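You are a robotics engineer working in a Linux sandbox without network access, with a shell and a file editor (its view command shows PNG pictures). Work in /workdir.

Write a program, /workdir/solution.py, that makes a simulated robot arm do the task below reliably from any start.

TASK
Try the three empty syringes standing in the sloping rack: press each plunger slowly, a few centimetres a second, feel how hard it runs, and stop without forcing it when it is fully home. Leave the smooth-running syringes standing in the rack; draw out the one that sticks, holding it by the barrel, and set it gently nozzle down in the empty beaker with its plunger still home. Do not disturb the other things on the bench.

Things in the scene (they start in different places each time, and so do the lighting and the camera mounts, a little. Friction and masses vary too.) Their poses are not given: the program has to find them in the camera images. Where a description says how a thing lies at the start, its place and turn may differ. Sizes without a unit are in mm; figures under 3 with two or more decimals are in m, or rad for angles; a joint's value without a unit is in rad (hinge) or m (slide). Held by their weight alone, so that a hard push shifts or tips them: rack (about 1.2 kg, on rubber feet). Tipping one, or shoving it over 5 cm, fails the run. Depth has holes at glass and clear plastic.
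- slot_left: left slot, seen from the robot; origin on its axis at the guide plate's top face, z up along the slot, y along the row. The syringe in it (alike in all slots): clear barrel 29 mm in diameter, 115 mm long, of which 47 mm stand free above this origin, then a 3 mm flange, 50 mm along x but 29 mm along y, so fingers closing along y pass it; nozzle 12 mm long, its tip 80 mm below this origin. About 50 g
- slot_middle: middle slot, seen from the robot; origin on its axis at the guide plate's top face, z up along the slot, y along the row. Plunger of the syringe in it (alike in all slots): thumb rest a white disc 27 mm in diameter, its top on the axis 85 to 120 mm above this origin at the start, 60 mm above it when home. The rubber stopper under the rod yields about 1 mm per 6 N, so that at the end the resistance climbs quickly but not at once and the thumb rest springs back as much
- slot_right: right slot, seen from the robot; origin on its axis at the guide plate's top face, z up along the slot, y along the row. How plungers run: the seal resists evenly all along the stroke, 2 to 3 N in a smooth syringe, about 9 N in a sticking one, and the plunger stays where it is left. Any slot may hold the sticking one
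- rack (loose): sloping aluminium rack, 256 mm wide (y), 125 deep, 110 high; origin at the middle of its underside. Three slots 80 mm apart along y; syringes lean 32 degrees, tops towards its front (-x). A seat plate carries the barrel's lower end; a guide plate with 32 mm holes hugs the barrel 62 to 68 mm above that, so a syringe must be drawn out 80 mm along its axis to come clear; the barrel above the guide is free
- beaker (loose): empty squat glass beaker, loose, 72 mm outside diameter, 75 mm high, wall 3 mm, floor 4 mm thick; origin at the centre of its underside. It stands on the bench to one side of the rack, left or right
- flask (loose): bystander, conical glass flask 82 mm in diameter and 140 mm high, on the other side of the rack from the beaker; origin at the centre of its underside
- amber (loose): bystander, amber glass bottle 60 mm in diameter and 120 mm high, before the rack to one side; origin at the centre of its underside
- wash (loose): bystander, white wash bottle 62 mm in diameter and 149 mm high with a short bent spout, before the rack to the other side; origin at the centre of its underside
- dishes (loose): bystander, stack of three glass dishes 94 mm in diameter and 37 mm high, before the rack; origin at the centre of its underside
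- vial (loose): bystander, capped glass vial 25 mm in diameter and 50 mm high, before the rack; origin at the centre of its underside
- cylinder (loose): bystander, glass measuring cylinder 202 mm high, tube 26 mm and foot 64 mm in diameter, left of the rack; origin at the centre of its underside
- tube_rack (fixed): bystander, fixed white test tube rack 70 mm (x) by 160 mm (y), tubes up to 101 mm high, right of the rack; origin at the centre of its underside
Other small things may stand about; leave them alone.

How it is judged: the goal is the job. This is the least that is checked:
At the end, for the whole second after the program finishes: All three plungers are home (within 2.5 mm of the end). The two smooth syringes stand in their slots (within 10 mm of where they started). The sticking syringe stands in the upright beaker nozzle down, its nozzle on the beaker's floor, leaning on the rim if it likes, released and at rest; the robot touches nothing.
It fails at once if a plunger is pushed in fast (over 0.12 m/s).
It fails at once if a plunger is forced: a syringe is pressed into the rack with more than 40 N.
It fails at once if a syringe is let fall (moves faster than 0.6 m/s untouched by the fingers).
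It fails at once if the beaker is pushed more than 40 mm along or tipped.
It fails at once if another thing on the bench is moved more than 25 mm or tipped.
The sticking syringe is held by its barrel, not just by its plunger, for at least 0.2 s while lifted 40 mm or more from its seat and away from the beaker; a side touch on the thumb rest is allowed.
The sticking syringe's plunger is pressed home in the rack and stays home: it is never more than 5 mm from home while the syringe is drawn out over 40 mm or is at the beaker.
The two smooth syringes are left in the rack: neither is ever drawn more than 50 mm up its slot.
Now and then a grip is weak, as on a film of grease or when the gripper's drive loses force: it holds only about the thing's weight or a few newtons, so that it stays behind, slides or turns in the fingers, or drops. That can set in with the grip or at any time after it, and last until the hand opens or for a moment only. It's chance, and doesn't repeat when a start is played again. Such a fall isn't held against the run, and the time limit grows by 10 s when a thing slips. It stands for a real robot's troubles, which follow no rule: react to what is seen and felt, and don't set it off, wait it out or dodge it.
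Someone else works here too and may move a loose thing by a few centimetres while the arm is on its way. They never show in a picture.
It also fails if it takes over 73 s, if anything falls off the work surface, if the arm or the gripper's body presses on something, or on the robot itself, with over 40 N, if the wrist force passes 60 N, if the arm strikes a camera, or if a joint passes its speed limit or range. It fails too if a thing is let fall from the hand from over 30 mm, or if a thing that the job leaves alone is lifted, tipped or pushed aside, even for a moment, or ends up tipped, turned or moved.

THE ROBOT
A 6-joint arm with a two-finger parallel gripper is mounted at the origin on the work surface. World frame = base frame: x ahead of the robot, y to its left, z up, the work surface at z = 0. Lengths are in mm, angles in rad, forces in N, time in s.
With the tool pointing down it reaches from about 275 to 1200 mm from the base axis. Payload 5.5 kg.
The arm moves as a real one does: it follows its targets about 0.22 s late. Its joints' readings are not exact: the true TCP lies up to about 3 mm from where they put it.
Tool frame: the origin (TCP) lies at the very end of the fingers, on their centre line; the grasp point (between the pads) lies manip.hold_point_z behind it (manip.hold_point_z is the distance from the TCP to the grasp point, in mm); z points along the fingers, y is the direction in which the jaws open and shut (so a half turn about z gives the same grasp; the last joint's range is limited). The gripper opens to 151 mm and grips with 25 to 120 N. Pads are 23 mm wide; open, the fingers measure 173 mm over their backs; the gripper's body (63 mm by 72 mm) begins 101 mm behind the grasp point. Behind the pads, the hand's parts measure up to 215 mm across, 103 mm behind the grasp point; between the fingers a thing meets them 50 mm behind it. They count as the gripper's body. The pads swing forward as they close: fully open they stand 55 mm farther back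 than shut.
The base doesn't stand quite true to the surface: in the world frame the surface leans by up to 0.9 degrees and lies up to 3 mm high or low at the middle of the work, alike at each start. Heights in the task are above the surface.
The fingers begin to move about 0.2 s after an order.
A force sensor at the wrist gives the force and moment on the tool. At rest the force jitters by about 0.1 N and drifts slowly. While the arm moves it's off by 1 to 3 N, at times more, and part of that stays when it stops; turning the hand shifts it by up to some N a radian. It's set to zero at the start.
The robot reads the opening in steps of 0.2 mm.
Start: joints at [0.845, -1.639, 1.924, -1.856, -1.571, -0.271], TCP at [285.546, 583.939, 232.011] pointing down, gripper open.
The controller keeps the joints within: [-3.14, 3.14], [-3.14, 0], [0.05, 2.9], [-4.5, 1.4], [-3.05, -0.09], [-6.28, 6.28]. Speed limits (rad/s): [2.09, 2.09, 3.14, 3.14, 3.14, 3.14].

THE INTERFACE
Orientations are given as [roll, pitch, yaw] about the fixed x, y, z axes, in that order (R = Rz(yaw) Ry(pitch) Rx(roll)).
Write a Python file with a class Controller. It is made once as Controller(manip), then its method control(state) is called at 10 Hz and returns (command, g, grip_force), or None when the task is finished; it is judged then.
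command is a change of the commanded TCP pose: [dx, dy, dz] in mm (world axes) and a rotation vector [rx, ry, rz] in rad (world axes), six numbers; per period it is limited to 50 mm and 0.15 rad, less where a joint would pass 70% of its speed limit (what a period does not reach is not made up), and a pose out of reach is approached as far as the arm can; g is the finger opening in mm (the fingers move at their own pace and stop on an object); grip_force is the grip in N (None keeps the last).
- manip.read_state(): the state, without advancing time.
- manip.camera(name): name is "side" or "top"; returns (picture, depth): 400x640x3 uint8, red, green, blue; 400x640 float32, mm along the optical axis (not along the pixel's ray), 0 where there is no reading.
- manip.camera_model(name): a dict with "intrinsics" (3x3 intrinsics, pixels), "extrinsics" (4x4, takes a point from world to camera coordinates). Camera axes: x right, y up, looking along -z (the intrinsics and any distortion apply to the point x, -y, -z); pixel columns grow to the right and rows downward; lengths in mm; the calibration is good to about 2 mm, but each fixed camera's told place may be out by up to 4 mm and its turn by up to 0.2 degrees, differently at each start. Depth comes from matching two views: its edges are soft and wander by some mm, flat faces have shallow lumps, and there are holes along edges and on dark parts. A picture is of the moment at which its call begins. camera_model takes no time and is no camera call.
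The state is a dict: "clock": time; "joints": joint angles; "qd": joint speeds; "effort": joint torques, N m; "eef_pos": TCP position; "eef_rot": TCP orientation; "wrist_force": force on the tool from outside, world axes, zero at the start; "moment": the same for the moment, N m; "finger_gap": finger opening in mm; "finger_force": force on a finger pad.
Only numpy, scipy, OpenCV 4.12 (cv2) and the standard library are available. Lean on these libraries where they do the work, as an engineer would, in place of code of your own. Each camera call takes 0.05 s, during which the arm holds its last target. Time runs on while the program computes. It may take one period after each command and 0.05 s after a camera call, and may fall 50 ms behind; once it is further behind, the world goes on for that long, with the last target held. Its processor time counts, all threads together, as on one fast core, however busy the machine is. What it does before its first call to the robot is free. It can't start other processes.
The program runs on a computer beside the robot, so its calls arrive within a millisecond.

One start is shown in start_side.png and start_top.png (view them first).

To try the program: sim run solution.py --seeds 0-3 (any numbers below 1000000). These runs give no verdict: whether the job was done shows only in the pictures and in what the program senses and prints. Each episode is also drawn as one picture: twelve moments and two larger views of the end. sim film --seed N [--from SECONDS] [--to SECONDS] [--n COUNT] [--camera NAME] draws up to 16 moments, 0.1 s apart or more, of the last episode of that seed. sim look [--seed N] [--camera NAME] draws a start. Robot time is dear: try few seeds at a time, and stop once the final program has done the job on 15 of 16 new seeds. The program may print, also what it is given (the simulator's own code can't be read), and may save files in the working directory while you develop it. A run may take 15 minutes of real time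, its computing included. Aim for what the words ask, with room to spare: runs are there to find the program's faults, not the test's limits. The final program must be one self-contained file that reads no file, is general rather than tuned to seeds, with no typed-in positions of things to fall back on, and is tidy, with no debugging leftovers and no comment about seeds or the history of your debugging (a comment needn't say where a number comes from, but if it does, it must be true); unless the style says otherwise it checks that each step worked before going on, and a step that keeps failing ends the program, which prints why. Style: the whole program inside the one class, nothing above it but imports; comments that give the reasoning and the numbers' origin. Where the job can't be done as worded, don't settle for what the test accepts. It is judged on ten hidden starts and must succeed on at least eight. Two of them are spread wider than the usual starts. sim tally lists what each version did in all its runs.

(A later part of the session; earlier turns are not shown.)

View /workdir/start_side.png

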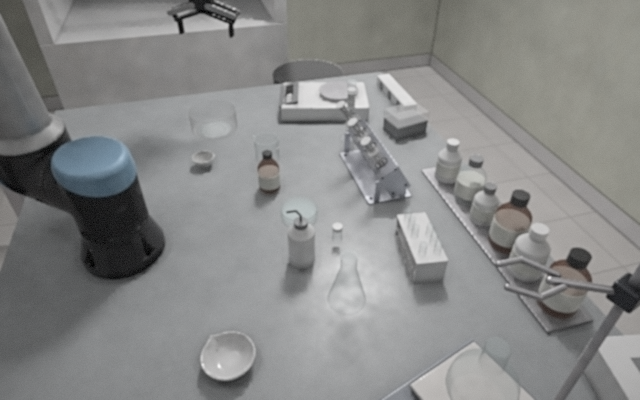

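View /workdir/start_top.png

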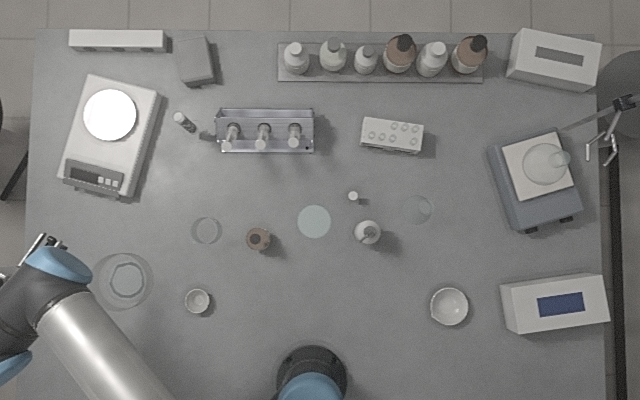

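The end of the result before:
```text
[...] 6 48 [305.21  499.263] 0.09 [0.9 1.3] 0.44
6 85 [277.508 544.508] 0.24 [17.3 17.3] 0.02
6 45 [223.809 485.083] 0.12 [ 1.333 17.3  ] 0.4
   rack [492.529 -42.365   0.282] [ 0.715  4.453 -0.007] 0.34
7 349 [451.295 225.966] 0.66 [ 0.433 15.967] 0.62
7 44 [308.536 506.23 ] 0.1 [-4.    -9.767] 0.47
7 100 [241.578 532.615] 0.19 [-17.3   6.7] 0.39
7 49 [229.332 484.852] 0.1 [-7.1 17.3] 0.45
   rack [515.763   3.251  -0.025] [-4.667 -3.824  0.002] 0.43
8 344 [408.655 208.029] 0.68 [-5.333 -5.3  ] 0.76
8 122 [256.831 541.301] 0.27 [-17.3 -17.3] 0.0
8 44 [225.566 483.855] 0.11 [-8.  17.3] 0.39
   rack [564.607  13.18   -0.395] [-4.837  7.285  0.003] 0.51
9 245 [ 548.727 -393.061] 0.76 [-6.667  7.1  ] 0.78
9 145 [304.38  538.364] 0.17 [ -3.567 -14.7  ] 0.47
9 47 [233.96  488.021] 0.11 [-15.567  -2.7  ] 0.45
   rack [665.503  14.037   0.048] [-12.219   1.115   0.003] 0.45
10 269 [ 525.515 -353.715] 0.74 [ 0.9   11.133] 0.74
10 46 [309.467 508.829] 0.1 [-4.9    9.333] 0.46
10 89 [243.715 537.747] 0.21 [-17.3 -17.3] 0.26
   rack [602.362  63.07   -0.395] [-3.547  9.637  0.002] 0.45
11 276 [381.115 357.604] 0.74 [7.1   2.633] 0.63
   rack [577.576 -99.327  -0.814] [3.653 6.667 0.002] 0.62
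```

```bash
cd /workdir; cat > solution.py <<'E'
from types import SimpleNamespace

import cv2
import numpy as np
from scipy import ndimage
from scipy.spatial.transform import Rotation as Rot


class Controller:
    class Fault(Exception):
        pass

    DT = 0.1
    UP = np.array([0.0, 0.0, 1.0])
    SLOPE = np.radians(32)
    SLOTS = (80.0, 0.0, -80.0)
    HOME, TIP, RADIUS = 60.0, -80.0, 14.5
    SLOT_HEIGHT = 98.0
    HOVER, GRASP = 135.0, 5.0
    LEAN = np.radians(20)

    SHOULDER, UPPER, FORE, OFFSET, WRIST, TOOL = 180.7, 612.7, 571.55, 174.15, 119.85, 399.0
    MOUNT = Rot.from_matrix([[0, -1, 0], [0, 0, 1], [-1, 0, 0]])
    Q_LOW = np.array([-3.14, -3.14, 0.05, -4.5, -3.05, -6.28])
    Q_HIGH = np.array([3.14, 0.0, 2.9, 1.4, -0.09, 6.28])
    Q_SPEED = np.array([2.09, 2.09, 3.14, 3.14, 3.14, 3.14])

    def __init__(self, manip):
        cv2.setNumThreads(1)
        self.manip = manip
        self.job = self.run()
        self.opening, self.grip = 0.0, 40.0
        self.depth_scale = {}
        self.rack = None
        self.touch_shift = np.zeros(3)

    def control(self, state):
        self.state = state
        self.tcp = np.array(state["eef_pos"], float)
        self.tcp_rot = Rot.from_euler("xyz", state["eef_rot"])
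        self.force = np.array(state["wrist_force"], float)
        try:
            return next(self.job, None)
        except self.Fault as fault:
            self.say(f"giving up: {fault}")
            return None

    def say(self, text):
        print(f"[{self.state['clock']:5.1f} s] {text}")

    # ------------------------------------------------------------------ the job
    def run(self):
        self.pos, self.rot = self.tcp, self.tcp_rot
        top, side = self.look("top", 4), self.look("side", 3)
        self.rack = self.find_rack(top)
        self.beaker = self.find_beaker(top)
        self.say(f"rack {self.rack.round(2)} beaker {self.beaker}")
        yield from self.wait(0.1)
        drag = []
        for y in self.SLOTS:
            drag.append((yield from self.try_plunger(y)))
        y = self.SLOTS[int(np.argmax(drag))]
        yield from self.take_from_rack(y)
        yield from self.set_in_beaker()

    def slot_pose(self, y, height):
        frame = self.slope_frame(self.rack[2])
        origin = np.r_[self.rack[:2], self.SLOT_HEIGHT] + self.touch_shift + frame.apply([0, y, 0])
        return origin + frame.apply([0, 0, height]), frame

    def hand_at_slot(self, y):
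        hover, frame = self.slot_pose(y, self.HOVER + 10)
        for ease in np.radians(np.arange(0, 25, 2)):
            rot = frame * Rot.from_euler("y", ease) * Rot.from_euler("x", np.pi)
            if self.reachable(hover, rot):
                return rot, ease
        raise self.Fault("the rack is out of reach")

    def go_to_slot(self, y):
        for _ in range(4):
            rot, ease = self.hand_at_slot(y)
            hover = self.slot_pose(y, self.HOVER)[0]
            yield from self.move(hover, rot)
            yield from self.settle()
            if not self.track_rack():
                return rot, ease
        raise self.Fault("the rack does not stay still")

    def try_plunger(self, y):
        rot, ease = yield from self.go_to_slot(y)
        origin, frame = self.slot_pose(y, 0)
        axis = frame.apply(self.UP)
        origin = origin + 11.5 * np.sin(ease) * axis
        rest = self.force
        goal, trace = self.HOVER, []
        while True:
            height, push = (self.tcp - origin) @ axis, (self.force - rest) @ axis
            trace.append((height, push))
            stroke = [f for h, f in trace if self.HOME + 7 < h < 83]
            drag = np.median(stroke) if stroke else 0.0
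            if push > 22 or height < self.HOME + 7 and push > drag + 7 or height < self.HOME - 9:
                break
            goal -= self.DT * (30 if goal > self.HOME + 7 else 7)
            yield self.step(origin + goal * axis, rot)
        home = height + (push - drag) / 6
        self.say(f"slot {y}: drag {drag:.1f} home {home:.1f} push {push:.1f} ease {ease:.2f}")
        yield self.step(origin + (height + 2) * axis, rot)
        yield from self.move(origin + self.HOVER * axis, rot)
        return drag

    def take_from_rack(self, y):
        self.opening = 56
        rot, ease = yield from self.go_to_slot(y)
        origin, frame = self.slot_pose(y, 0)
        axis, row = frame.apply(self.UP), frame.apply([0, 1, 0])
        yield from self.move(origin + 70 * axis, rot)
        yield from self.move(origin + self.GRASP * axis, rot, speed=70)
        yield from self.settle()
        rest = self.force
        start = self.pos
        for k in range(24):
            self.opening = max(self.opening - 2, 20)
            push = (self.force - rest) @ row
            yield self.step(self.pos + row * np.clip(0.15 * (push - np.clip(push, -1, 1)), -1, 1), rot)
        self.opening = 0
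        self.say(f"gap {self.state['finger_gap']} shift {(self.pos - start) @ row:.1f}")
        self.held_axis = rot.inv().apply(axis)
        self.held_tip = rot.inv().apply((self.TIP - self.GRASP) * axis)
        yield from self.move(self.pos + 115 * axis, rot, speed=90)
        yield from self.settle()
        self.say("drawn")

    def set_in_beaker(self):
        heading = -0.35 * np.sign(self.beaker[1])
        frame = Rot.from_euler("yz", [-self.LEAN, heading])
        turn = np.arctan2(self.held_axis[0], -self.held_axis[2])
        rot = frame * Rot.from_euler("y", -turn) * Rot.from_euler("x", np.pi)
        aside = Rot.from_euler("z", heading).apply([13, 0, 0])
        def at(z):
            return np.r_[self.beaker, z] + aside - rot.apply(self.held_tip)
        yield from self.move(self.pos + [0, 0, 60], self.rot)
        yield from self.move(at(175), rot)
        yield from self.move(at(110), rot)
        yield from self.settle()
        self.say(f"over beaker {self.find_beaker(self.look('top', 3))}")
        yield from self.move(at(14), rot, speed=80)
        yield from self.settle()
        rest = self.force
        while (self.force - rest)[2] < 2.5 and self.pos[2] > at(-6)[2]:
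            yield self.step(self.pos - [0, 0, 0.6], rot)
        self.say(f"floor at {self.tcp[2] - at(0)[2]:.1f}")
        yield self.step(self.tcp + [0, 0, 0.3], rot)
        yield from self.wait(0.3)
        for self.opening in np.arange(30, 56, 2.0):
            yield from self.wait(0.1)
        yield from self.wait(0.5)
        yield from self.move(self.pos + frame.apply([0, 0, 90]), rot, speed=120)
        yield from self.settle()
        self.say("done")

    # ------------------------------------------------------------------ motion
    def step(self, pos, rot):
        command = np.r_[pos - self.pos, (rot * self.rot.inv()).as_rotvec()]
        self.pos, self.rot = np.array(pos, float), rot
        return command, float(self.opening), self.grip

    def wait(self, seconds):
        for _ in range(round(seconds / self.DT)):
            yield self.step(self.pos, self.rot)

    def settle(self):
        for _ in range(10):
            yield from self.wait(self.DT)
            if np.abs(self.state["qd"]).max() < 0.01 and np.linalg.norm(self.tcp - self.pos) < 1:
                return
        self.say(f"unsettled {self.tcp - self.pos}")

    def forward(self, q):
        yaw = Rot.from_euler("z", q[0])
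        wrist = yaw * Rot.from_euler("y", q[1:4].sum())
        rot = wrist * Rot.from_euler("ZY", [-q[4], q[5]]) * self.MOUNT
        reach = self.UPPER * np.exp(-1j * q[1]) + self.FORE * np.exp(-1j * (q[1] + q[2]))
        centre = yaw.apply([reach.real, self.OFFSET, self.SHOULDER + reach.imag]) + wrist.apply([0, 0, -self.WRIST])
        return centre + rot.apply([0, 0, self.TOOL]), rot

    def inverse(self, pos, rot):
        centre = pos - rot.apply([0, 0, self.TOOL])
        radius = np.hypot(*centre[:2])
        if radius <= self.OFFSET:
            return None
        q1 = np.arctan2(centre[1], centre[0]) - np.arcsin(self.OFFSET / radius)
        pitch, bend, q6 = (Rot.from_euler("z", -q1) * rot * self.MOUNT.inv()).as_euler("YZY")
        x = np.sqrt(radius ** 2 - self.OFFSET ** 2) + self.WRIST * np.sin(pitch)
        z = centre[2] - self.SHOULDER + self.WRIST * np.cos(pitch)
        cos3 = (x * x + z * z - self.UPPER ** 2 - self.FORE ** 2) / (2 * self.UPPER * self.FORE)
        if abs(cos3) >= 1:
            return None
        q3 = np.arccos(cos3)
        q2 = -np.arctan2(z, x) - np.angle(self.UPPER + self.FORE * np.exp(1j * q3))
        q6 = np.unwrap([self.state["joints"][5], q6])[1]
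        return np.array([q1, q2, q3, pitch - q2 - q3, -bend, q6])

    def reachable(self, pos, rot):
        q = self.inverse(pos, rot)
        centre = pos - rot.apply([0, 0, self.TOOL])
        return (q is not None and np.hypot(*centre[:2]) > self.OFFSET + 40
                and (q > self.Q_LOW + 0.1).all() and (q < self.Q_HIGH - 0.1).all())

    def move(self, pos, rot, speed=350.0):
        pos0, rot0 = self.pos, self.rot
        q0, q1 = self.inverse(pos0, rot0), self.inverse(pos, rot)
        if q1 is None:
            raise self.Fault("a pose is out of reach")
        length, turn = np.linalg.norm(pos - pos0), (rot * rot0.inv()).as_rotvec()

        def path(u):
            point = pos0 + u * (pos - pos0)
            if length < 150:
                return point, Rot.from_rotvec(u * turn) * rot0
            swung, turned = self.forward(q0 + u * (q1 - q0))
            swung = swung + (1 - u) * (pos0 - self.forward(q0)[0])
            return np.r_[swung[:2], point[2]], turned

        joints = np.array([self.inverse(*path(u)) for u in np.linspace(0, 1, 9)])
        joint_time = 8 * np.abs(np.diff(joints, axis=0) / (0.5 * self.Q_SPEED)).max()
        cruise = max(length / speed, np.linalg.norm(turn) / 1.0, joint_time, self.DT)
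        steps = int(np.ceil(cruise / self.DT))
        ramp = int(np.clip(np.ceil(length / cruise / 80), 1, 5))
        progress = np.cumsum(np.convolve(np.ones(steps), np.ones(ramp))) / (steps * ramp)
        for u in progress:
            yield self.step(*path(u))

    # ------------------------------------------------------------------ vision
    def look(self, name, frames=3):
        model = self.manip.camera_model(name)
        stack = np.array([self.manip.camera(name)[1] for _ in range(frames)])
        count = (stack > 0).sum(0)
        depth = (stack.sum(0) / np.maximum(count, 1)).astype(np.float32)
        matrix = model["intrinsics"] @ np.diag([1, -1, -1]) @ model["extrinsics"][:3]
        eye = np.linalg.inv(model["extrinsics"])[:3, 3]
        rows, cols = np.indices(depth.shape)
        rays = (np.dstack([cols, rows, np.ones_like(rows)]) @ np.linalg.inv(matrix[:, :3]).T).astype(np.float32)
        if name not in self.depth_scale:
            points = eye + rays * depth[..., None]
            bench = (count > 0) & (np.abs(points - [550, 0, 0]) < [350, 500, 25]).all(-1)
            self.depth_scale[name] = float(np.median(eye[2] / (eye[2] - points[bench][:, 2])))
        depth *= self.depth_scale[name]
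        return SimpleNamespace(eye=eye, matrix=matrix, rays=rays, depth=depth, valid=count > 0,
                               height=eye[2] + rays[..., 2] * depth,
                               hole=cv2.GaussianBlur((count == 0).astype(np.float32), (0, 0), 0.6))

    @staticmethod
    def sample(view, image, points):
        seen = points @ view.matrix[:, :3].T + view.matrix[:, 3]
        pixels = (seen[..., :2] / seen[..., 2:]).astype(np.float32)
        return cv2.remap(image, pixels, None, cv2.INTER_LINEAR), seen[..., 2]

    @staticmethod
    def grid(*axes):
        return np.stack(np.meshgrid(*axes, indexing="ij"), -1).reshape(-1, len(axes)).astype(float)

    def refine(self, score, start, span, rounds=3):
        steps = self.grid(*[np.linspace(-1, 1, 7)] * len(start))
        for shrink in 0.35 ** np.arange(rounds):
            tries = start + steps * span * shrink
            scores = score(tries)
            start = tries[scores.argmax()]
        return start, scores.max()

    def slope_frame(self, yaw):
        return Rot.from_euler("z", yaw) * Rot.from_euler("y", -self.SLOPE)

    def on_rack(self, local, poses):
        turns = self.slope_frame(poses[:, 2]).as_matrix()
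        return local @ turns.transpose(0, 2, 1) + np.c_[poses[:, :2], np.full(len(poses), self.SLOT_HEIGHT)][:, None]

    def fit_rack(self, view, pose):
        frame, inner, outer = self.slope_frame(pose[2]), [], []
        edge = np.r_[self.grid(np.linspace(-1, 1, 11), [0]), self.grid([-1, 1], [5, 10, 15, 20, 25])]
        for y in self.SLOTS:
            eye = frame.inv().apply(view.eye - np.r_[pose[:2], self.SLOT_HEIGHT]) - [0, y, 0]
            angle = np.arctan2(eye[1], eye[0]) + edge[:, 0] * np.pi / 2
            for points, radius in ((inner, self.RADIUS - 2), (outer, self.RADIUS + 2)):
                points.extend(np.c_[radius * np.cos(angle), y + radius * np.sin(angle), edge[:, 1]])

        def score(poses):
            within, without = (self.sample(view, view.hole, self.on_rack(np.array(p), poses))[0] for p in (inner, outer))
            return (within - without).mean(1)

        return self.refine(score, pose, np.array([8, 8, 0.08]), 4)

    def find_rack(self, top):
        plate = top.valid & (np.abs(top.height - self.SLOT_HEIGHT) < 17)
        seeds = ndimage.maximum_filter(plate, 13) & (top.hole > 0.9)
        rays = top.rays[::2, ::2][seeds[::2, ::2]]
        spots = top.eye + rays * (self.SLOT_HEIGHT - top.eye[2]) / rays[:, 2:]
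        if self.rack is not None:
            spots = spots[np.linalg.norm(spots[:, :2] - self.rack[:2], axis=1) < 100]
        metal = self.grid([-15, 0, 15], [-115, -105, -50, -40, -30, 30, 40, 50, 105, 115], [0])
        glass = self.grid([-8, 8], [-88, -72, -8, 8, 72, 88], [0])
        best, pose = 0, None
        for yaw in np.radians(np.arange(-88, 89, 4)):
            frame = self.slope_frame(yaw)
            found, due = self.sample(top, top.depth, frame.apply(metal) + spots[:, None])
            score = (np.clip(1 - ((found - due) / 12) ** 2, 0, 1).mean(1)
                     + self.sample(top, top.hole, frame.apply(glass) + spots[:, None])[0].mean(1))
            if score.max() > best:
                best, pose = score.max(), np.r_[spots[score.argmax(), :2], yaw]
        pose, quality = self.fit_rack(top, pose)
        self.say(f"rack score {best:.2f} {quality:.2f}")
        return pose

    def track_rack(self):
        top = self.look("top")
        pose = self.find_rack(top)
        self.say(f"track {(pose - self.rack).round(3)}")
        if np.abs((pose - self.rack) * [1, 1, 80]).max() < 3:
            return False
        self.rack = pose
        return True

    def fit_beaker(self, view, centre):
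        spots = self.grid(*[np.arange(-66, 67, 2.5)] * 2)
        slant = (view.eye[:2] - centre) / (view.eye[2] - 37.5) * 37.5
        along = np.clip(spots @ slant / (slant @ slant + 1e-9), -1, 1)
        near = np.linalg.norm(spots - along[:, None] * slant, axis=1)
        far = np.maximum(np.linalg.norm(spots - slant, axis=1), np.linalg.norm(spots + slant, axis=1))
        parts = (spots[(near < 36) & (far > 33)], spots[(near > 36) & (near < 42)], spots[far < 33])

        def score(centres):
            wall, around, floor = (
                self.sample(view, view.hole, np.insert(p + centres[:, None], 2, 37.5, axis=2))[0].mean(1) for p in parts)
            return wall - (around + floor) / 2

        return self.refine(score, centre, 12.0)

    def find_beaker(self, top):
        count, labels, stats, _ = cv2.connectedComponentsWithStats((top.hole < 0.15).astype(np.uint8), connectivity=4)
        best, centre = 0.0, None
        for k in range(1, count):
            if 40 < stats[k, cv2.CC_STAT_AREA] < 700 and abs(np.median(top.height[labels == k])) < 15:
                ray = top.rays[labels == k].mean(0)
                fit, quality = self.fit_beaker(top, (top.eye + ray * (37.5 - top.eye[2]) / ray[2])[:2])
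                if quality > best:
                    best, centre = quality, fit
        self.say(f"beaker score {best:.2f}")
        return centre
E
cat > tail.txt <<'E'


import pickle as _pk, os as _os, time as _tm
_Base = Controller
class Controller(_Base):
    def __init__(s, manip):
        super().__init__(manip); s._log=[]; s._views=[]; s._f=None; s._said=[]
    def say(s,t):
        super().say(t); s._said.append((s.state['clock'],t))
    def look(s,name,*a,**k):
        v=super().look(name,*a,**k)
        s._views.append(dict(t=s.state['clock'],name=name,depth=v.depth.astype('f2'),eye=v.eye,matrix=v.matrix,state=s.state,held=(getattr(s,'held_tip',None),getattr(s,'held_axis',None))))
        return v
    def control(s,state):
        if s._f is None:
            s._f='/workdir/logs/%d.pkl'%(abs(s.manip.camera_model('top')['extrinsics'][2,3])*1000%100000); print(s._f)
        r=super().control(state)
        s._log.append(dict(state,pos=s.pos,g=s.opening))
        if r is None or len(s._log)%50==0: _pk.dump(dict(log=s._log,views=s._views if r is None else [],said=s._said),open(s._f,'wb'))
        return r
E
mkdir -p logs; cat solution.py tail.txt | sed 's/        self.say("drawn")/        self.say("drawn"); self.look("top"); self.look("side")/; s/^        yield from self.move(at(14), rot, speed=80)/        self.look("side")\n&/' > dev.py; sim run dev.py --seeds 0-1; ls pics
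```

```text
seed 0: ran (38.15 s)
  peaks (forces smoothed over 0.04 s; joint_speed as a share of its limit): {'wrist_N': 18.12, 'joint_speed': 0.49}
  printed:
    /workdir/logs/95971.pkl
    [  0.0 s] rack score 1.86 0.61
    [  0.0 s] beaker score 0.74
    [  0.0 s] rack [ 5.4005e+02  8.9750e+01 -1.9000e-01] beaker [331.28692365 311.632297  ]
    [  2.8 s] rack score 1.84 0.60
    [  2.8 s] track [0.    0.212 0.   ]
    [  6.4 s] slot 80.0: drag 2.8 home 60.8 push 11.0 ease 0.00
    [  8.5 s] rack score 1.87 0.61
    [  8.5 s] track [0. 0. 0.]
    [ 12.2 s] slot 0.0: drag 1.8 home 61.1 push 11.8 ease 0.00
    [ 14.2 s] rack score 1.86 0.60
    [ 14.2 s] track [-0.114  0.212  0.002]
    [ 17.9 s] slot -80.0: drag 8.8 home 60.2 push 16.3 ease 0.00
    [ 19.3 s] rack score 1.89 0.60
    [ 19.3 s] track [0. 0. 0.]
    [ 24.1 s] gap 27.456 shift 0.0
    [ 26.1 s] drawn
    [ 29.4 s] beaker score 0.56
    [ 29.4 s] over beaker [331.89743752 310.32406753]
    [ 33.1 s] floor at 5.4
    [ 36.9 s] done
seed 1: ran (38.35 s)
  peaks (forces smoothed over 0.04 s; joint_speed as a share of its limit): {'wrist_N': 19.6, 'joint_speed': 0.49}
  printed:
    /workdir/logs/15845.pkl
    [  0.0 s] rack score 1.87 0.64
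    [  0.0 s] beaker score 0.72
    [  0.0 s] rack [498.33  60.75   0.51] beaker [535.130889   288.49903064]
    [  3.0 s] rack score 1.84 0.63
    [  3.0 s] track [0.114 0.047 0.003]
    [  7.0 s] slot 80.0: drag 9.0 home 59.5 push 18.0 ease 0.03
    [  8.9 s] rack score 1.85 0.63
    [  8.9 s] track [0.229 0.    0.   ]
    [ 12.6 s] slot 0.0: drag 2.6 home 60.7 push 9.9 ease 0.00
    [ 14.4 s] rack score 1.88 0.64
    [ 14.4 s] track [ 0.229 -0.068  0.007]
    [ 18.2 s] slot -80.0: drag 1.9 home 60.3 push 10.3 ease 0.00
    [ 20.4 s] rack score 1.88 0.64
    [ 20.4 s] track [ 0.    -0.182  0.002]
    [ 25.1 s] gap 27.456 shift -1.4
    [ 27.1 s] drawn
    [ 30.6 s] beaker score 0.55
    [ 30.6 s] over beaker [535.83233751 287.01747804]
    [ 33.5 s] floor at 10.6
    [ 37.0 s] done
seed 0 drawn, picture: /workdir/pics/film_14_0.png
seed 1 drawn, picture: /workdir/pics/film_14_1.png
2 run
film_14_0.png
film_14_1.png
```

View /workdir/pics/film_14_0.png

```bash
cd /workdir; cat > lg.py <<'E'
import pickle,sys,numpy as np
from scipy.spatial.transform import Rotation as Rot
np.set_printoptions(suppress=True,precision=1,linewidth=200,floatmode='fixed')
d=pickle.load(open('logs/%s.pkl'%sys.argv[1],'rb'))
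for a,b in zip(sys.argv[2::2],sys.argv[3::2]):
  for s in d['log']:
    if float(a)<=s['clock']<=float(b):
        R=Rot.from_euler('xyz',s['eef_rot']).inv()
        print('%.2f'%s['clock'],s['eef_pos'],'err',R.apply(s['pos']-s['eef_pos']),'F',R.apply(s['wrist_force']),'M',R.apply(s['moment'])*100,'g %.0f %.1f ff %.1f'%(s['g'],s['finger_gap'],s['finger_force']))
  print()
E
python3 lg.py 15845 3 7.6 21 27.2 32.2 36
```

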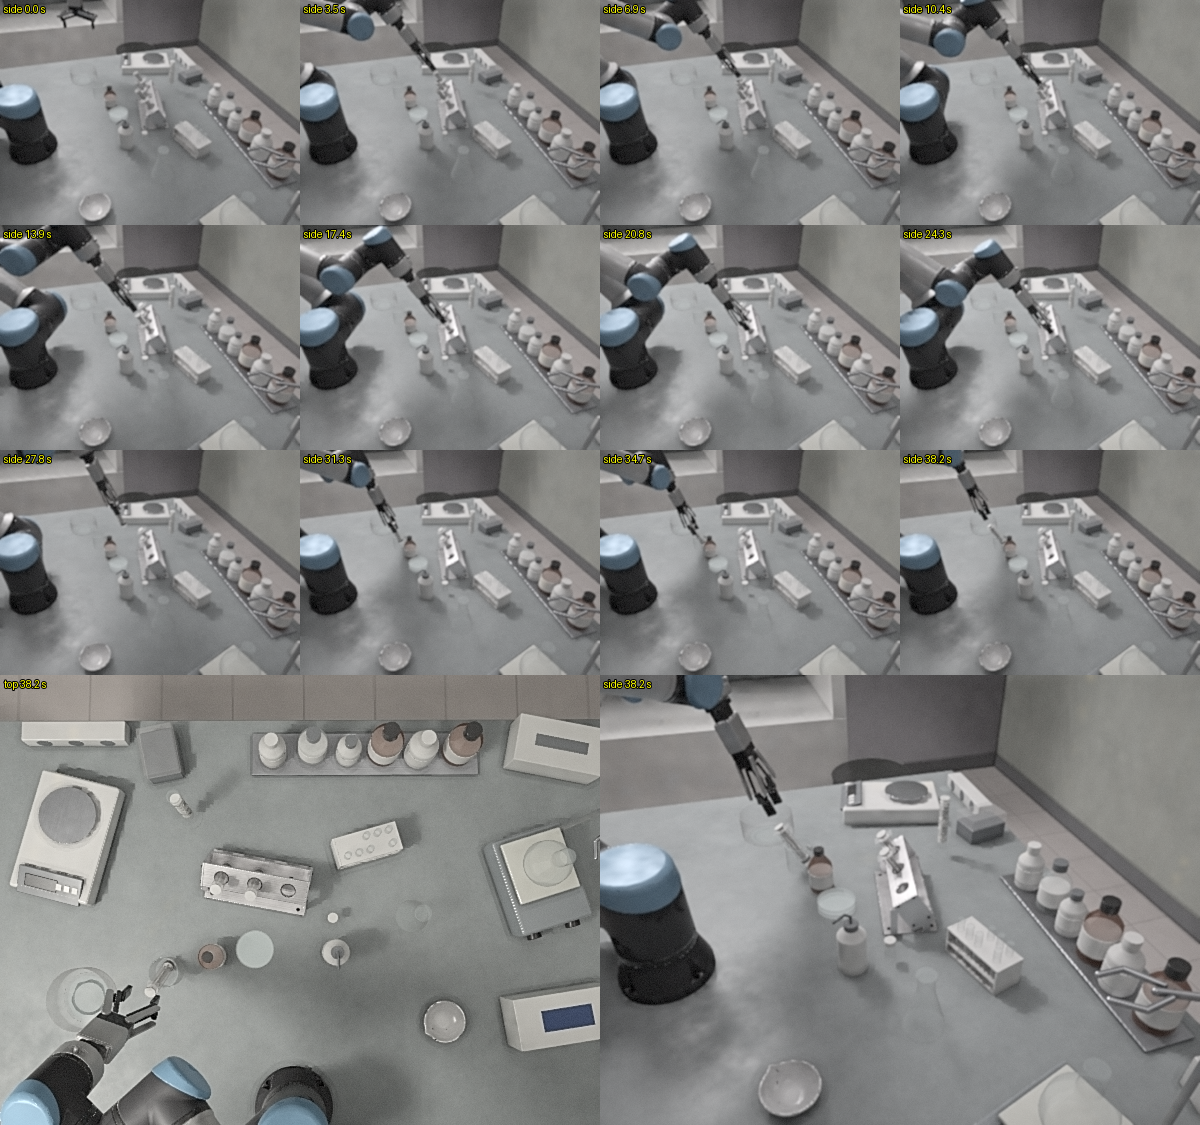

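```text
3.05 [396.8  95.8 212.5] err [0.1 0.1 2.6] F [-0.4 -0.2 -0.1] M [   0.7 -158.4   -1.6] g 0 0.0 ff 0.0
3.30 [396.9  95.7 212.4] err [0.2 0.0 5.5] F [-0.5 -0.2 -0.3] M [   0.8 -157.5   -0.4] g 0 0.0 ff 0.0
3.40 [397.4  95.9 211.6] err [ 0.2 -0.1  7.6] F [-0.3 -0.1 -0.5] M [   1.1 -158.9   -1.1] g 0 0.0 ff 0.0
3.50 [398.3  96.4 210.0] err [ 0.3 -0.1  8.6] F [-0.4 -0.3  0.0] M [   1.4 -156.3    1.0] g 0 0.0 ff 0.0
3.60 [399.4  97.0 207.8] err [ 0.3 -0.1  9.1] F [-0.5 -0.1  0.3] M [   0.2 -156.5   -0.7] g 0 0.0 ff 0.0
3.70 [400.7  97.7 205.5] err [ 0.3 -0.1  9.3] F [-0.7 -0.0  0.2] M [  -0.1 -157.4   -0.5] g 0 -0.0 ff 0.0
3.80 [402.0  98.5 203.0] err [ 0.4 -0.1  9.4] F [-0.1 -0.0  0.0] M [   0.6 -156.6   -2.0] g 0 0.0 ff 0.0
3.90 [403.4  99.3 200.5] err [ 0.4 -0.1  9.4] F [-0.6 -0.3 -0.2] M [   0.5 -156.9   -0.9] g 0 0.0 ff 0.0
4.00 [404.8 100.0 197.9] err [ 0.4 -0.1  9.5] F [-0.6 -0.3  0.0] M [   0.4 -157.2   -0.5] g 0 -0.0 ff 0.0
4.10 [406.2 100.8 195.4] err [ 0.4 -0.1  9.5] F [-0.5 -0.3  0.0] M [   0.9 -158.0   -1.0] g 0 -0.0 ff 0.0
4.20 [407.6 101.5 193.0] err [ 0.3 -0.1  9.5] F [-0.3 -0.2 -5.7] M [   8.6 -144.3    0.3] g 0 0.0 ff 2.9
4.30 [409.2 102.1 191.0] err [-0.1 -0.4 10.0] F [ 0.1 -0.8 -9.0] M [  25.4 -141.4   -0.3] g 0 0.0 ff 4.5
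4.40 [410.6 102.9 188.5] err [-0.1 -0.4 10.1] F [-0.0 -1.0 -9.4] M [  27.7 -142.3   -0.9] g 0 0.0 ff 4.5
4.50 [412.0 103.7 186.0] err [-0.1 -0.4 10.1] F [ 0.2 -0.9 -9.2] M [  27.6 -143.1   -0.1] g 0 0.0 ff 4.5
4.60 [413.4 104.4 183.4] err [-0.2 -0.4 10.1] F [ 0.2 -0.6 -9.2] M [  28.3 -142.6   -0.4] g 0 0.0 ff 4.5
4.70 [414.8 105.2 180.9] err [-0.2 -0.4 10.1] F [-0.3 -0.5 -8.8] M [  29.0 -143.2    0.2] g 0 0.0 ff 4.5
4.80 [416.2 106.0 178.4] err [-0.2 -0.4 10.1] F [ 0.1 -0.9 -9.2] M [  30.8 -143.9    0.7] g 0 0.0 ff 4.5
4.90 [417.6 106.8 175.8] err [-0.2 -0.4 10.0] F [-0.2 -1.0 -9.2] M [  32.0 -143.7   -1.3] g 0 0.0 ff 4.5
5.00 [419.0 107.5 173.3] err [-0.2 -0.4 10.0] F [-0.4 -0.8 -9.4] M [  33.7 -143.3    0.6] g 0 0.0 ff 4.5
5.10 [420.4 108.3 170.7] err [-0.2 -0.4 10.0] F [-0.0 -1.2 -8.9] M [  35.2 -143.1    0.2] g 0 0.0 ff 4.5
5.20 [421.8 109.1 168.2] err [-0.2 -0.4 10.0] F [-0.2 -1.2 -9.1] M [  35.0 -143.9   -0.8] g 0 0.0 ff 4.5
5.30 [423.2 109.9 165.6] err [-0.2 -0.4 10.0] F [-0.3 -0.9 -9.3] M [  37.6 -143.9   -1.0] g 0 0.0 ff 4.5
5.40 [424.6 110.7 163.1] err [-0.2 -0.4 10.0] F [-0.5 -0.9 -9.1] M [  37.9 -143.7    0.4] g 0 0.0 ff 4.5
5.50 [425.9 111.4 160.6] err [-0.3 -0.4  7.7] F [-0.3 -0.9 -9.1] M [  37.7 -145.7   -0.8] g 0 0.0 ff 4.5
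5.60 [427.3 112.2 158.1] err [-0.3 -0.4  5.5] F [-0.3 -1.4 -8.7] M [  39.5 -144.2   -0.3] g 0 0.0 ff 4.5
5.70 [428.3 112.8 156.2] err [-0.4 -0.4  4.0] F [-0.4 -1.1 -8.8] M [  39.7 -143.3   -1.4] g 0 0.0 ff 4.5
5.80 [428.9 113.2 155.0] err [-0.4 -0.4  3.3] F [-0.1 -1.1 -8.9] M [  41.1 -145.2   -1.4] g 0 0.0 ff 4.4
5.90 [429.4 113.5 154.1] err [-0.4 -0.4  3.0] F [-0.3 -1.3 -9.0] M [  40.5 -144.3    0.2] g 0 0.0 ff 4.4
6.00 [429.8 113.7 153.4] err [-0.5 -0.4  2.9] F [-0.6 -1.2 -9.3] M [  42.1 -144.2   -0.3] g 0 0.0 ff 4.4
6.10 [430.1 113.9 152.8] err [-0.5 -0.4  2.8] F [-0.2 -1.3 -9.1] M [  42.1 -144.7   -0.8] g 0 0.0 ff 4.4
6.20 [430.5 114.0 152.2] err [-0.5 -0.4  2.8] F [-0.2 -1.5 -9.1] M [  43.5 -144.7    0.7] g 0 0.0 ff 4.4
6.30 [430.8 114.2 151.6] err [-0.5 -0.4  2.8] F [-0.3 -1.3 -8.9] M [  40.2 -144.8    0.1] g 0 0.0 ff 4.4
6.40 [431.1 114.4 151.0] err [-0.5 -0.4  2.7] F [-0.2 -1.4 -9.1] M [  44.4 -143.2   -0.9] g 0 0.0 ff 4.4
6.50 [431.5 114.6 150.4] err [-0.5 -0.4  2.8] F [-0.2 -1.0 -8.9] M [  42.6 -143.8   -0.0] g 0 0.0 ff 4.4
6.60 [431.8 114.8 149.8] err [-0.5 -0.4  2.7] F [-0.1 -1.3 -8.8] M [  43.3 -143.1    0.2] g 0 0.0 ff 4.4
6.70 [432.1 115.0 149.2] err [-0.5 -0.4  2.7] F [-0.4 -1.2 -9.9] M [  46.5 -143.9   -1.3] g 0 0.0 ff 4.8
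6.80 [432.5 115.1 148.8] err [-0.6 -0.5  2.9] F [ -0.4  -1.8 -12.3] M [  62.1 -145.5   -2.2] g 0 0.0 ff 6.2
6.90 [432.9 115.2 148.4] err [-0.7 -0.6  3.0] F [ -0.4  -2.0 -15.3] M [  72.1 -149.0   -0.8] g 0 0.0 ff 7.6
7.00 [433.4 115.3 148.0] err [-1.1 -0.7 -2.0] F [ -0.4  -2.2 -18.1] M [  83.7 -154.4   -0.8] g 0 0.0 ff 9.1
7.10 [433.7 115.4 147.7] err [-1.4 -0.8 -8.6] F [ -0.6  -2.3 -19.8] M [  91.3 -159.3   -0.8] g 0 0.0 ff 10.1
7.20 [433.0 115.1 148.6] err [ -1.6  -0.6 -20.0] F [ -0.7  -1.9 -13.8] M [  64.6 -153.6    0.7] g 0 0.0 ff 7.1
7.30 [430.9 114.4 151.0] err [ -1.6  -0.2 -35.6] F [-0.8  0.2  0.9] M [   2.3 -157.9   -2.0] g 0 0.0 ff 0.0
7.40 [427.2 112.4 156.7] err [ -1.5  -0.2 -47.3] F [-0.6  0.1  0.9] M [   2.7 -158.2    0.0] g 0 0.0 ff 0.0
7.50 [421.6 108.7 167.1] err [ -1.4  -0.7 -47.5] F [-0.1  0.3  0.0] M [   2.1 -157.5   -1.0] g 0 -0.0 ff 0.0
7.60 [414.7 104.1 180.4] err [ -1.0  -1.4 -38.0] F [-0.6 -0.1  0.0] M [  -0.2 -158.3   -0.8] g 0 0.0 ff 0.0

21.05 [411.9 102.6 185.6] err [ 1.4 -1.3 33.4] F [-0.3  0.1  0.0] M [  -1.3 -157.0   -1.6] g 56 56.1 ff 0.0
21.15 [417.8 106.1 174.5] err [ 1.2 -1.1 26.9] F [-0.5 -0.1  1.2] M [  -0.3 -157.6    0.7] g 56 56.1 ff 0.0
21.25 [422.4 109.1 166.0] err [ 1.0 -0.7 23.2] F [-0.9  0.0  0.5] M [   0.4 -155.8   -0.4] g 56 56.1 ff 0.0
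21.35 [426.1 111.4 159.1] err [ 0.9 -0.5 21.6] F [-0.6 -0.2  0.0] M [   0.5 -157.0    0.7] g 56 56.1 ff 0.0
21.45 [429.4 113.4 153.1] err [ 0.8 -0.4 21.0] F [-0.3  0.2 -0.3] M [   1.9 -157.1   -0.2] g 56 56.1 ff 0.0
21.55 [432.5 115.2 147.4] err [ 0.8 -0.3 20.7] F [-0.4 -0.5 -0.3] M [   2.1 -158.2    1.3] g 56 56.1 ff 0.0
21.65 [435.6 117.0 141.8] err [ 0.7 -0.3 20.6] F [-0.0 -0.2 -0.1] M [   1.1 -155.9   -0.4] g 56 56.1 ff 0.0
21.75 [438.6 118.7 136.2] err [ 0.7 -0.3 20.5] F [-0.4  0.3 -0.3] M [   0.7 -156.5   -0.4] g 56 56.1 ff 0.0
21.85 [441.6 120.4 130.7] err [ 0.7 -0.3 20.5] F [-0.2  0.3 -0.6] M [   1.6 -156.7    0.1] g 56 56.1 ff 0.0
21.95 [444.6 122.1 125.2] err [ 0.7 -0.3 20.5] F [-0.3 -0.1  0.2] M [   0.5 -157.9    0.1] g 56 56.1 ff 0.0
22.05 [447.7 123.7 119.7] err [ 0.7 -0.3 20.5] F [-0.2  0.4 -0.1] M [  -0.5 -157.7   -0.6] g 56 56.1 ff 0.0
22.15 [450.7 125.4 114.1] err [ 0.4 -0.3 14.0] F [-0.3 -0.2  0.2] M [   2.5 -157.4   -0.7] g 56 56.1 ff 0.0
22.25 [453.5 127.1 108.8] err [ 0.3 -0.2  7.7] F [0.2 0.2 0.5] M [  -0.8 -156.9   -0.9] g 56 56.1 ff 0.0
22.35 [455.3 128.3 105.2] err [ 0.2 -0.0  3.5] F [-0.4  0.0 -0.1] M [   0.9 -157.6   -0.1] g 56 56.1 ff 0.0
22.45 [456.2 128.9 103.5] err [0.1 0.0 1.5] F [-0.3  0.0  0.1] M [   0.1 -157.5   -0.3] g 56 56.1 ff 0.0
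22.55 [456.6 129.1 102.8] err [0.1 0.0 0.6] F [-0.3 -0.1 -0.1] M [   1.0 -157.2   -1.8] g 56 56.1 ff 0.0
22.65 [456.8 129.2 102.5] err [0.0 0.0 0.3] F [-0.4 -0.1 -0.3] M [   0.8 -157.6   -0.8] g 56 56.1 ff 0.0
22.75 [456.9 129.3 102.3] err [0.0 0.0 0.1] F [-0.3 -0.1 -0.1] M [   1.7 -157.6   -1.0] g 54 56.1 ff 0.0
22.85 [457.0 129.3 102.3] err [-0.0 -0.0  0.1] F [-0.3 -0.1 -0.1] M [   1.2 -157.0   -1.6] g 52 56.1 ff 0.0
22.95 [457.0 129.3 102.3] err [ 0.0 -0.0  0.0] F [-0.1 -0.2 -0.2] M [   1.3 -157.3    0.6] g 50 56.1 ff 0.0
23.05 [457.0 129.3 102.2] err [0.0 0.0 0.0] F [-0.2 -0.2 -0.1] M [  -0.6 -156.8    0.0] g 48 54.0 ff 0.0
23.15 [457.0 129.3 102.3] err [-0.0 -0.0  0.0] F [-0.3 -0.2 -0.4] M [   2.4 -158.9    1.0] g 46 52.0 ff 0.0
23.25 [457.0 129.3 102.2] err [-0.0  0.0  0.0] F [-0.2 -0.1 -0.3] M [   0.9 -157.1   -1.2] g 44 49.9 ff 0.0
23.35 [457.0 129.3 102.3] err [-0.0 -0.0  0.0] F [-0.2 -0.2 -0.3] M [   1.4 -156.9   -1.2] g 42 48.0 ff 0.0
23.45 [457.0 129.3 102.2] err [ 0.0  0.0 -0.0] F [-0.2 -0.3 -0.2] M [   0.3 -157.6   -0.8] g 40 46.1 ff 0.0
23.55 [457.0 129.3 102.2] err [-0.0 -0.0  0.0] F [-0.1 -0.2 -0.3] M [  -0.0 -158.0    0.2] g 38 44.0 ff 0.0
23.65 [457.0 129.3 102.3] err [-0.0 -0.0  0.0] F [-0.3 -0.1 -0.4] M [  -5.9 -156.7   -0.7] g 36 42.0 ff 0.1
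23.75 [457.1 129.2 102.3] err [-0.1 -0.1  0.1] F [-0.1  0.5 -0.6] M [ -28.8 -152.1   -0.8] g 34 39.9 ff 0.4
23.85 [457.4 128.9 102.7] err [-0.4 -0.1  0.4] F [ 0.7  3.8 -1.6] M [-150.3 -121.5   -3.2] g 32 38.0 ff 1.9
23.95 [457.5 128.8 102.9] err [-0.5  0.3  0.5] F [ 0.8  4.4 -2.9] M [-188.6 -115.9   -3.8] g 30 36.1 ff 2.4
24.05 [457.6 128.6 103.0] err [-0.6  0.5  0.5] F [ 0.4  4.3 -4.0] M [-184.5 -125.5   -1.2] g 28 34.2 ff 2.3
24.15 [457.8 128.3 103.0] err [-0.6  0.7  0.6] F [ 0.3  4.1 -4.5] M [-175.4 -132.6   -1.1] g 26 32.1 ff 2.2
24.25 [458.0 127.9 103.0] err [-0.6  0.7  0.6] F [ 0.4  4.1 -4.6] M [-167.5 -135.3   -2.2] g 24 30.1 ff 2.1
24.35 [458.3 127.6 103.1] err [-0.7  0.5  0.6] F [ 0.2  1.9 -8.2] M [ -75.0 -135.0    0.8] g 22 28.4 ff 13.3
24.45 [458.5 127.3 103.2] err [-0.8 -0.1  0.7] F [ -1.5  -2.5 -16.8] M [ 119.0 -204.0   -1.7] g 20 27.5 ff 38.5
24.55 [458.6 127.1 103.2] err [-0.8 -0.7  0.6] F [ -1.0  -3.3 -15.7] M [ 155.5 -178.3   -2.6] g 20 27.5 ff 38.6
24.65 [458.7 127.0 103.2] err [-0.8 -1.1  0.6] F [ -1.1  -3.7 -16.3] M [ 174.1 -184.0   -2.3] g 20 27.5 ff 38.7
24.75 [458.6 127.1 103.2] err [-0.8 -1.3  0.6] F [ -0.9  -3.0 -15.4] M [ 141.0 -178.2   -2.1] g 20 27.5 ff 38.7
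24.85 [458.6 127.2 103.2] err [-0.8 -1.2  0.6] F [ -0.7  -1.5 -14.2] M [  79.7 -170.7   -1.7] g 20 27.5 ff 38.5
24.95 [458.4 127.4 103.2] err [-0.8 -1.0  0.7] F [ -0.6  -0.2 -12.7] M [  12.9 -165.0    0.3] g 20 27.5 ff 38.6
25.05 [458.4 127.5 103.2] err [-0.8 -0.9  0.7] F [ -0.5   0.8 -11.8] M [ -32.6 -159.9    0.6] g 20 27.5 ff 38.7
25.15 [458.3 127.5 103.2] err [-0.9 -0.8 -3.7] F [ -0.4   1.3 -11.2] M [ -54.8 -159.3   -0.1] g 0 27.5 ff 38.7
25.25 [458.2 127.5 103.3] err [ -1.1  -0.8 -12.5] F [ 0.8  2.7 -4.5] M [-114.5 -115.3    0.1] g 0 27.5 ff 39.4
25.35 [457.1 127.3 104.3] err [ -1.0  -0.4 -19.9] F [1.8 3.3 2.0] M [-140.1  -63.4   -1.7] g 0 27.3 ff 40.0
25.45 [454.9 126.1 108.1] err [ -1.1  -0.4 -24.1] F [1.8 3.1 1.6] M [-123.1  -62.1   -0.1] g 0 27.3 ff 40.0
25.55 [451.8 124.3 113.9] err [ -1.2  -0.4 -26.2] F [1.3 2.3 1.8] M [-80.3 -76.9   0.3] g 0 27.3 ff 40.0
25.65 [448.1 122.2 120.6] err [ -1.2  -0.5 -27.1] F [1.1 1.0 1.0] M [-51.8 -86.2  -0.4] g 0 27.3 ff 40.1
25.75 [444.2 120.0 127.8] err [ -1.2  -0.5 -27.5] F [1.0 0.9 1.4] M [-45.1 -92.6  -0.1] g 0 27.3 ff 40.1
25.85 [440.2 117.7 135.2] err [ -1.2  -0.6 -27.6] F [1.6 1.0 0.9] M [-42.8 -94.7   0.8] g 0 27.3 ff 40.1
25.95 [436.1 115.4 142.6] err [ -1.2  -0.6 -27.7] F [1.5 0.8 0.5] M [-40.5 -97.4   1.3] g 0 27.3 ff 40.0
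26.05 [432.0 113.1 150.1] err [ -1.1  -0.6 -27.7] F [1.7 1.2 0.8] M [-39.2 -96.7  -0.2] g 0 27.3 ff 40.1
26.15 [427.9 110.8 157.6] err [ -1.1  -0.6 -27.7] F [0.8 1.0 1.0] M [-31.4 -94.3  -0.9] g 0 27.3 ff 40.1
26.25 [423.7 108.5 164.9] err [ -0.9  -0.6 -27.8] F [-0.4  0.5  1.0] M [   2.7 -169.8    0.0] g 0 27.3 ff 40.1
26.35 [419.5 106.2 172.4] err [ -0.9  -0.5 -27.8] F [-0.8  0.4  0.7] M [   1.9 -168.3    0.7] g 0 27.3 ff 40.1
26.45 [415.4 103.9 179.9] err [ -0.7  -0.5 -23.4] F [-0.9 -0.4  0.7] M [   2.4 -168.1    0.6] g 0 27.3 ff 40.1
26.55 [411.4 101.6 187.2] err [ -0.4  -0.5 -14.7] F [-1.2 -0.0  0.1] M [   1.4 -168.9   -0.5] g 0 27.3 ff 40.1
26.65 [408.2  99.8 193.3] err [-0.2 -0.5 -7.6] F [-0.5 -0.0 -0.5] M [   1.7 -169.6    0.3] g 0 27.3 ff 40.1
26.75 [406.2  98.9 196.9] err [-0.1 -0.4 -3.4] F [-0.9 -0.1 -0.1] M [   0.4 -169.3    1.5] g 0 27.3 ff 40.1
26.85 [405.2  98.5 198.5] err [-0.0 -0.2 -1.5] F [-0.7 -0.2  0.1] M [   1.2 -168.7    1.0] g 0 27.3 ff 40.1
26.95 [404.8  98.4 199.2] err [ 0.0 -0.1 -0.6] F [-0.5 -0.2  0.4] M [   1.2 -168.1    0.1] g 0 27.3 ff 40.1
27.05 [404.6  98.4 199.5] err [ 0.0 -0.0 -0.3] F [-0.5 -0.2  0.4] M [   0.6 -168.9   -0.4] g 0 27.3 ff 40.1
27.15 [404.5  98.4 199.6] err [ 3.0 -0.0 -5.3] F [-0.7  0.1  0.5] M [   1.0 -168.7   -0.0] g 0 27.3 ff 40.1

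32.25 [520.1 294.0 103.2] err [-2.9  0.0  8.9] F [-1.4  0.5  0.7] M [  -0.2 -107.7    1.7] g 0 27.3 ff 42.7
32.35 [519.9 294.0  98.1] err [-1.2 -0.1  4.1] F [-1.0  0.1  0.4] M [   0.4 -100.0    0.1] g 0 27.3 ff 42.7
32.45 [519.9 294.0  95.6] err [-0.5 -0.1  1.7] F [-0.9 -0.1  0.4] M [  -0.0 -100.2    0.6] g 0 27.3 ff 42.7
32.55 [520.0 294.0  94.6] err [-0.2 -0.1  0.7] F [-0.7  0.2  0.3] M [  0.3 -97.6  -0.0] g 0 27.3 ff 42.7
32.65 [520.0 294.0  94.2] err [-0.2 -0.0  0.8] F [-0.6  0.2  0.3] M [  0.7 -96.1   0.1] g 0 27.3 ff 42.7
32.75 [520.0 294.0  93.9] err [-0.4 -0.0  1.2] F [-0.7  0.3  0.0] M [ -0.1 -97.7   0.2] g 0 27.3 ff 42.7
32.85 [520.0 294.0  93.7] err [-0.5 -0.0  1.5] F [-0.6  0.2  0.1] M [  0.2 -96.4   1.0] g 0 27.3 ff 42.7
32.95 [520.0 294.0  93.2] err [-0.5 -0.0  1.7] F [-0.6  0.1 -0.1] M [ -1.2 -96.7  -0.4] g 0 27.3 ff 42.7
33.05 [520.0 294.0  92.7] err [-0.5 -0.0  1.7] F [-0.6  0.2 -0.0] M [  0.1 -96.7   0.6] g 0 27.3 ff 42.7
33.15 [520.0 294.0  92.1] err [-0.6 -0.0  1.8] F [-0.7  0.1  0.1] M [ -0.2 -97.9  -0.1] g 0 27.3 ff 42.7
33.25 [520.0 294.0  91.5] err [-0.6 -0.0  1.8] F [-0.4  0.2 -0.1] M [ -1.3 -97.1   1.1] g 0 27.3 ff 42.7
33.35 [520.0 294.0  90.9] err [-0.5 -0.0  1.8] F [-0.6  0.2  0.1] M [ -0.4 -95.7   0.7] g 0 27.3 ff 42.7
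33.45 [520.1 294.0  90.5] err [ 0.1 -0.0 -0.3] F [-0.0  0.3 -2.8] M [-12.1 -80.8   0.0] g 0 27.3 ff 42.8
33.55 [520.4 294.1  90.2] err [-0.0  0.1 -0.6] F [-0.0  0.3 -5.2] M [-19.2 -62.9   1.8] g 0 27.3 ff 43.1
33.65 [520.4 294.1  90.4] err [-0.1  0.1 -0.4] F [-0.0  0.2 -2.7] M [ -4.9 -68.2   0.4] g 0 27.3 ff 43.1
33.75 [520.3 294.1  90.6] err [-0.1  0.1 -0.2] F [-0.3  0.0 -0.8] M [  3.4 -75.9  -0.0] g 0 27.3 ff 42.9
33.85 [520.2 294.0  90.7] err [-0.1  0.0 -0.1] F [-0.3  0.0 -0.4] M [  3.5 -86.4   0.5] g 30 27.3 ff 42.9
33.95 [520.2 294.0  90.8] err [-0.0  0.0 -0.0] F [-0.5  0.2 -0.3] M [  3.9 -90.4   0.7] g 32 27.3 ff 42.9
34.05 [520.2 294.0  90.8] err [-0.0  0.0 -0.0] F [-0.5  0.2 -0.2] M [  1.5 -92.7   0.0] g 34 27.3 ff 42.9
34.15 [520.1 294.0  90.7] err [ 0.0 -0.0 -0.0] F [-0.8  0.1  0.2] M [   0.9 -103.2    0.2] g 36 30.0 ff 0.2
34.25 [520.1 294.0  90.8] err [ 0.0 -0.0 -0.0] F [-0.6  0.2 -0.3] M [  0.8 -97.0  -0.1] g 38 32.1 ff 0.0
34.35 [520.1 294.0  90.8] err [ 0.0 -0.0 -0.0] F [-0.5  0.1 -0.1] M [  2.1 -98.3   0.5] g 40 34.0 ff 0.0
34.45 [520.1 294.0  90.8] err [ 0.0 -0.0 -0.0] F [-0.6  0.1 -0.2] M [  0.7 -98.2   0.7] g 42 35.9 ff 0.0
34.55 [520.2 294.0  90.8] err [-0.0 -0.0  0.0] F [-0.7  0.1 -0.2] M [ -0.0 -98.4   0.4] g 44 38.0 ff 0.0
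34.65 [520.1 294.0  90.8] err [-0.0 -0.0 -0.0] F [-0.5  0.2 -0.4] M [  0.8 -99.6   1.0] g 46 39.9 ff 0.0
34.75 [520.2 294.0  90.8] err [-0.0 -0.0  0.0] F [-0.6  0.1 -0.2] M [  2.0 -98.1   0.2] g 48 42.0 ff 0.0
34.85 [520.1 294.0  90.8] err [-0.0 -0.0  0.0] F [-0.6  0.2 -0.2] M [  0.9 -99.3   0.9] g 50 44.0 ff 0.0
34.95 [520.2 294.0  90.8] err [-0.0  0.0  0.0] F [-0.6  0.2 -0.2] M [  0.8 -98.4  -1.1] g 52 46.1 ff 0.0
35.05 [520.2 294.0  90.8] err [-0.0 -0.0  0.0] F [-0.7  0.2 -0.2] M [  1.6 -99.3   0.8] g 54 48.0 ff 0.0
35.15 [520.1 294.0  90.8] err [ 0.0 -0.0 -0.0] F [-0.5  0.1 -0.2] M [  0.1 -97.7   1.2] g 54 49.9 ff 0.0
35.25 [520.2 294.0  90.8] err [-0.0 -0.0  0.0] F [-0.7  0.2 -0.3] M [  0.2 -99.2  -0.0] g 54 52.0 ff 0.0
35.35 [520.1 294.0  90.8] err [ 0.0 -0.0 -0.0] F [-0.6  0.1 -0.2] M [ -0.2 -99.4   1.1] g 54 54.0 ff 0.0
35.45 [520.1 294.0  90.8] err [-0.0 -0.0  0.0] F [-0.7  0.1 -0.3] M [ -2.0 -98.5   0.8] g 54 54.0 ff 0.0
35.55 [520.1 294.0  90.8] err [ 0.0 -0.0 -0.0] F [-0.7  0.2 -0.3] M [  1.0 -97.6   0.5] g 54 54.0 ff 0.0
35.65 [520.2 294.0  90.8] err [-0.2 -0.0 -5.6] F [-0.7  0.2 -0.2] M [ -0.6 -98.0  -0.9] g 54 54.0 ff 0.0
35.75 [520.0 294.0  90.9] err [ -0.5  -0.0 -16.7] F [-0.5  0.2  0.2] M [  0.1 -97.6   1.2] g 54 54.0 ff 0.0
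35.85 [519.2 294.3  93.0] err [ -0.8  -0.1 -25.7] F [-0.6 -0.2  0.7] M [  1.5 -98.0  -0.0] g 54 54.0 ff 0.0
35.95 [517.3 294.9  98.5] err [ -1.0  -0.1 -31.1] F [-0.6  0.4 -0.4] M [  0.4 -98.8   0.8] g 54 54.0 ff 0.0
```

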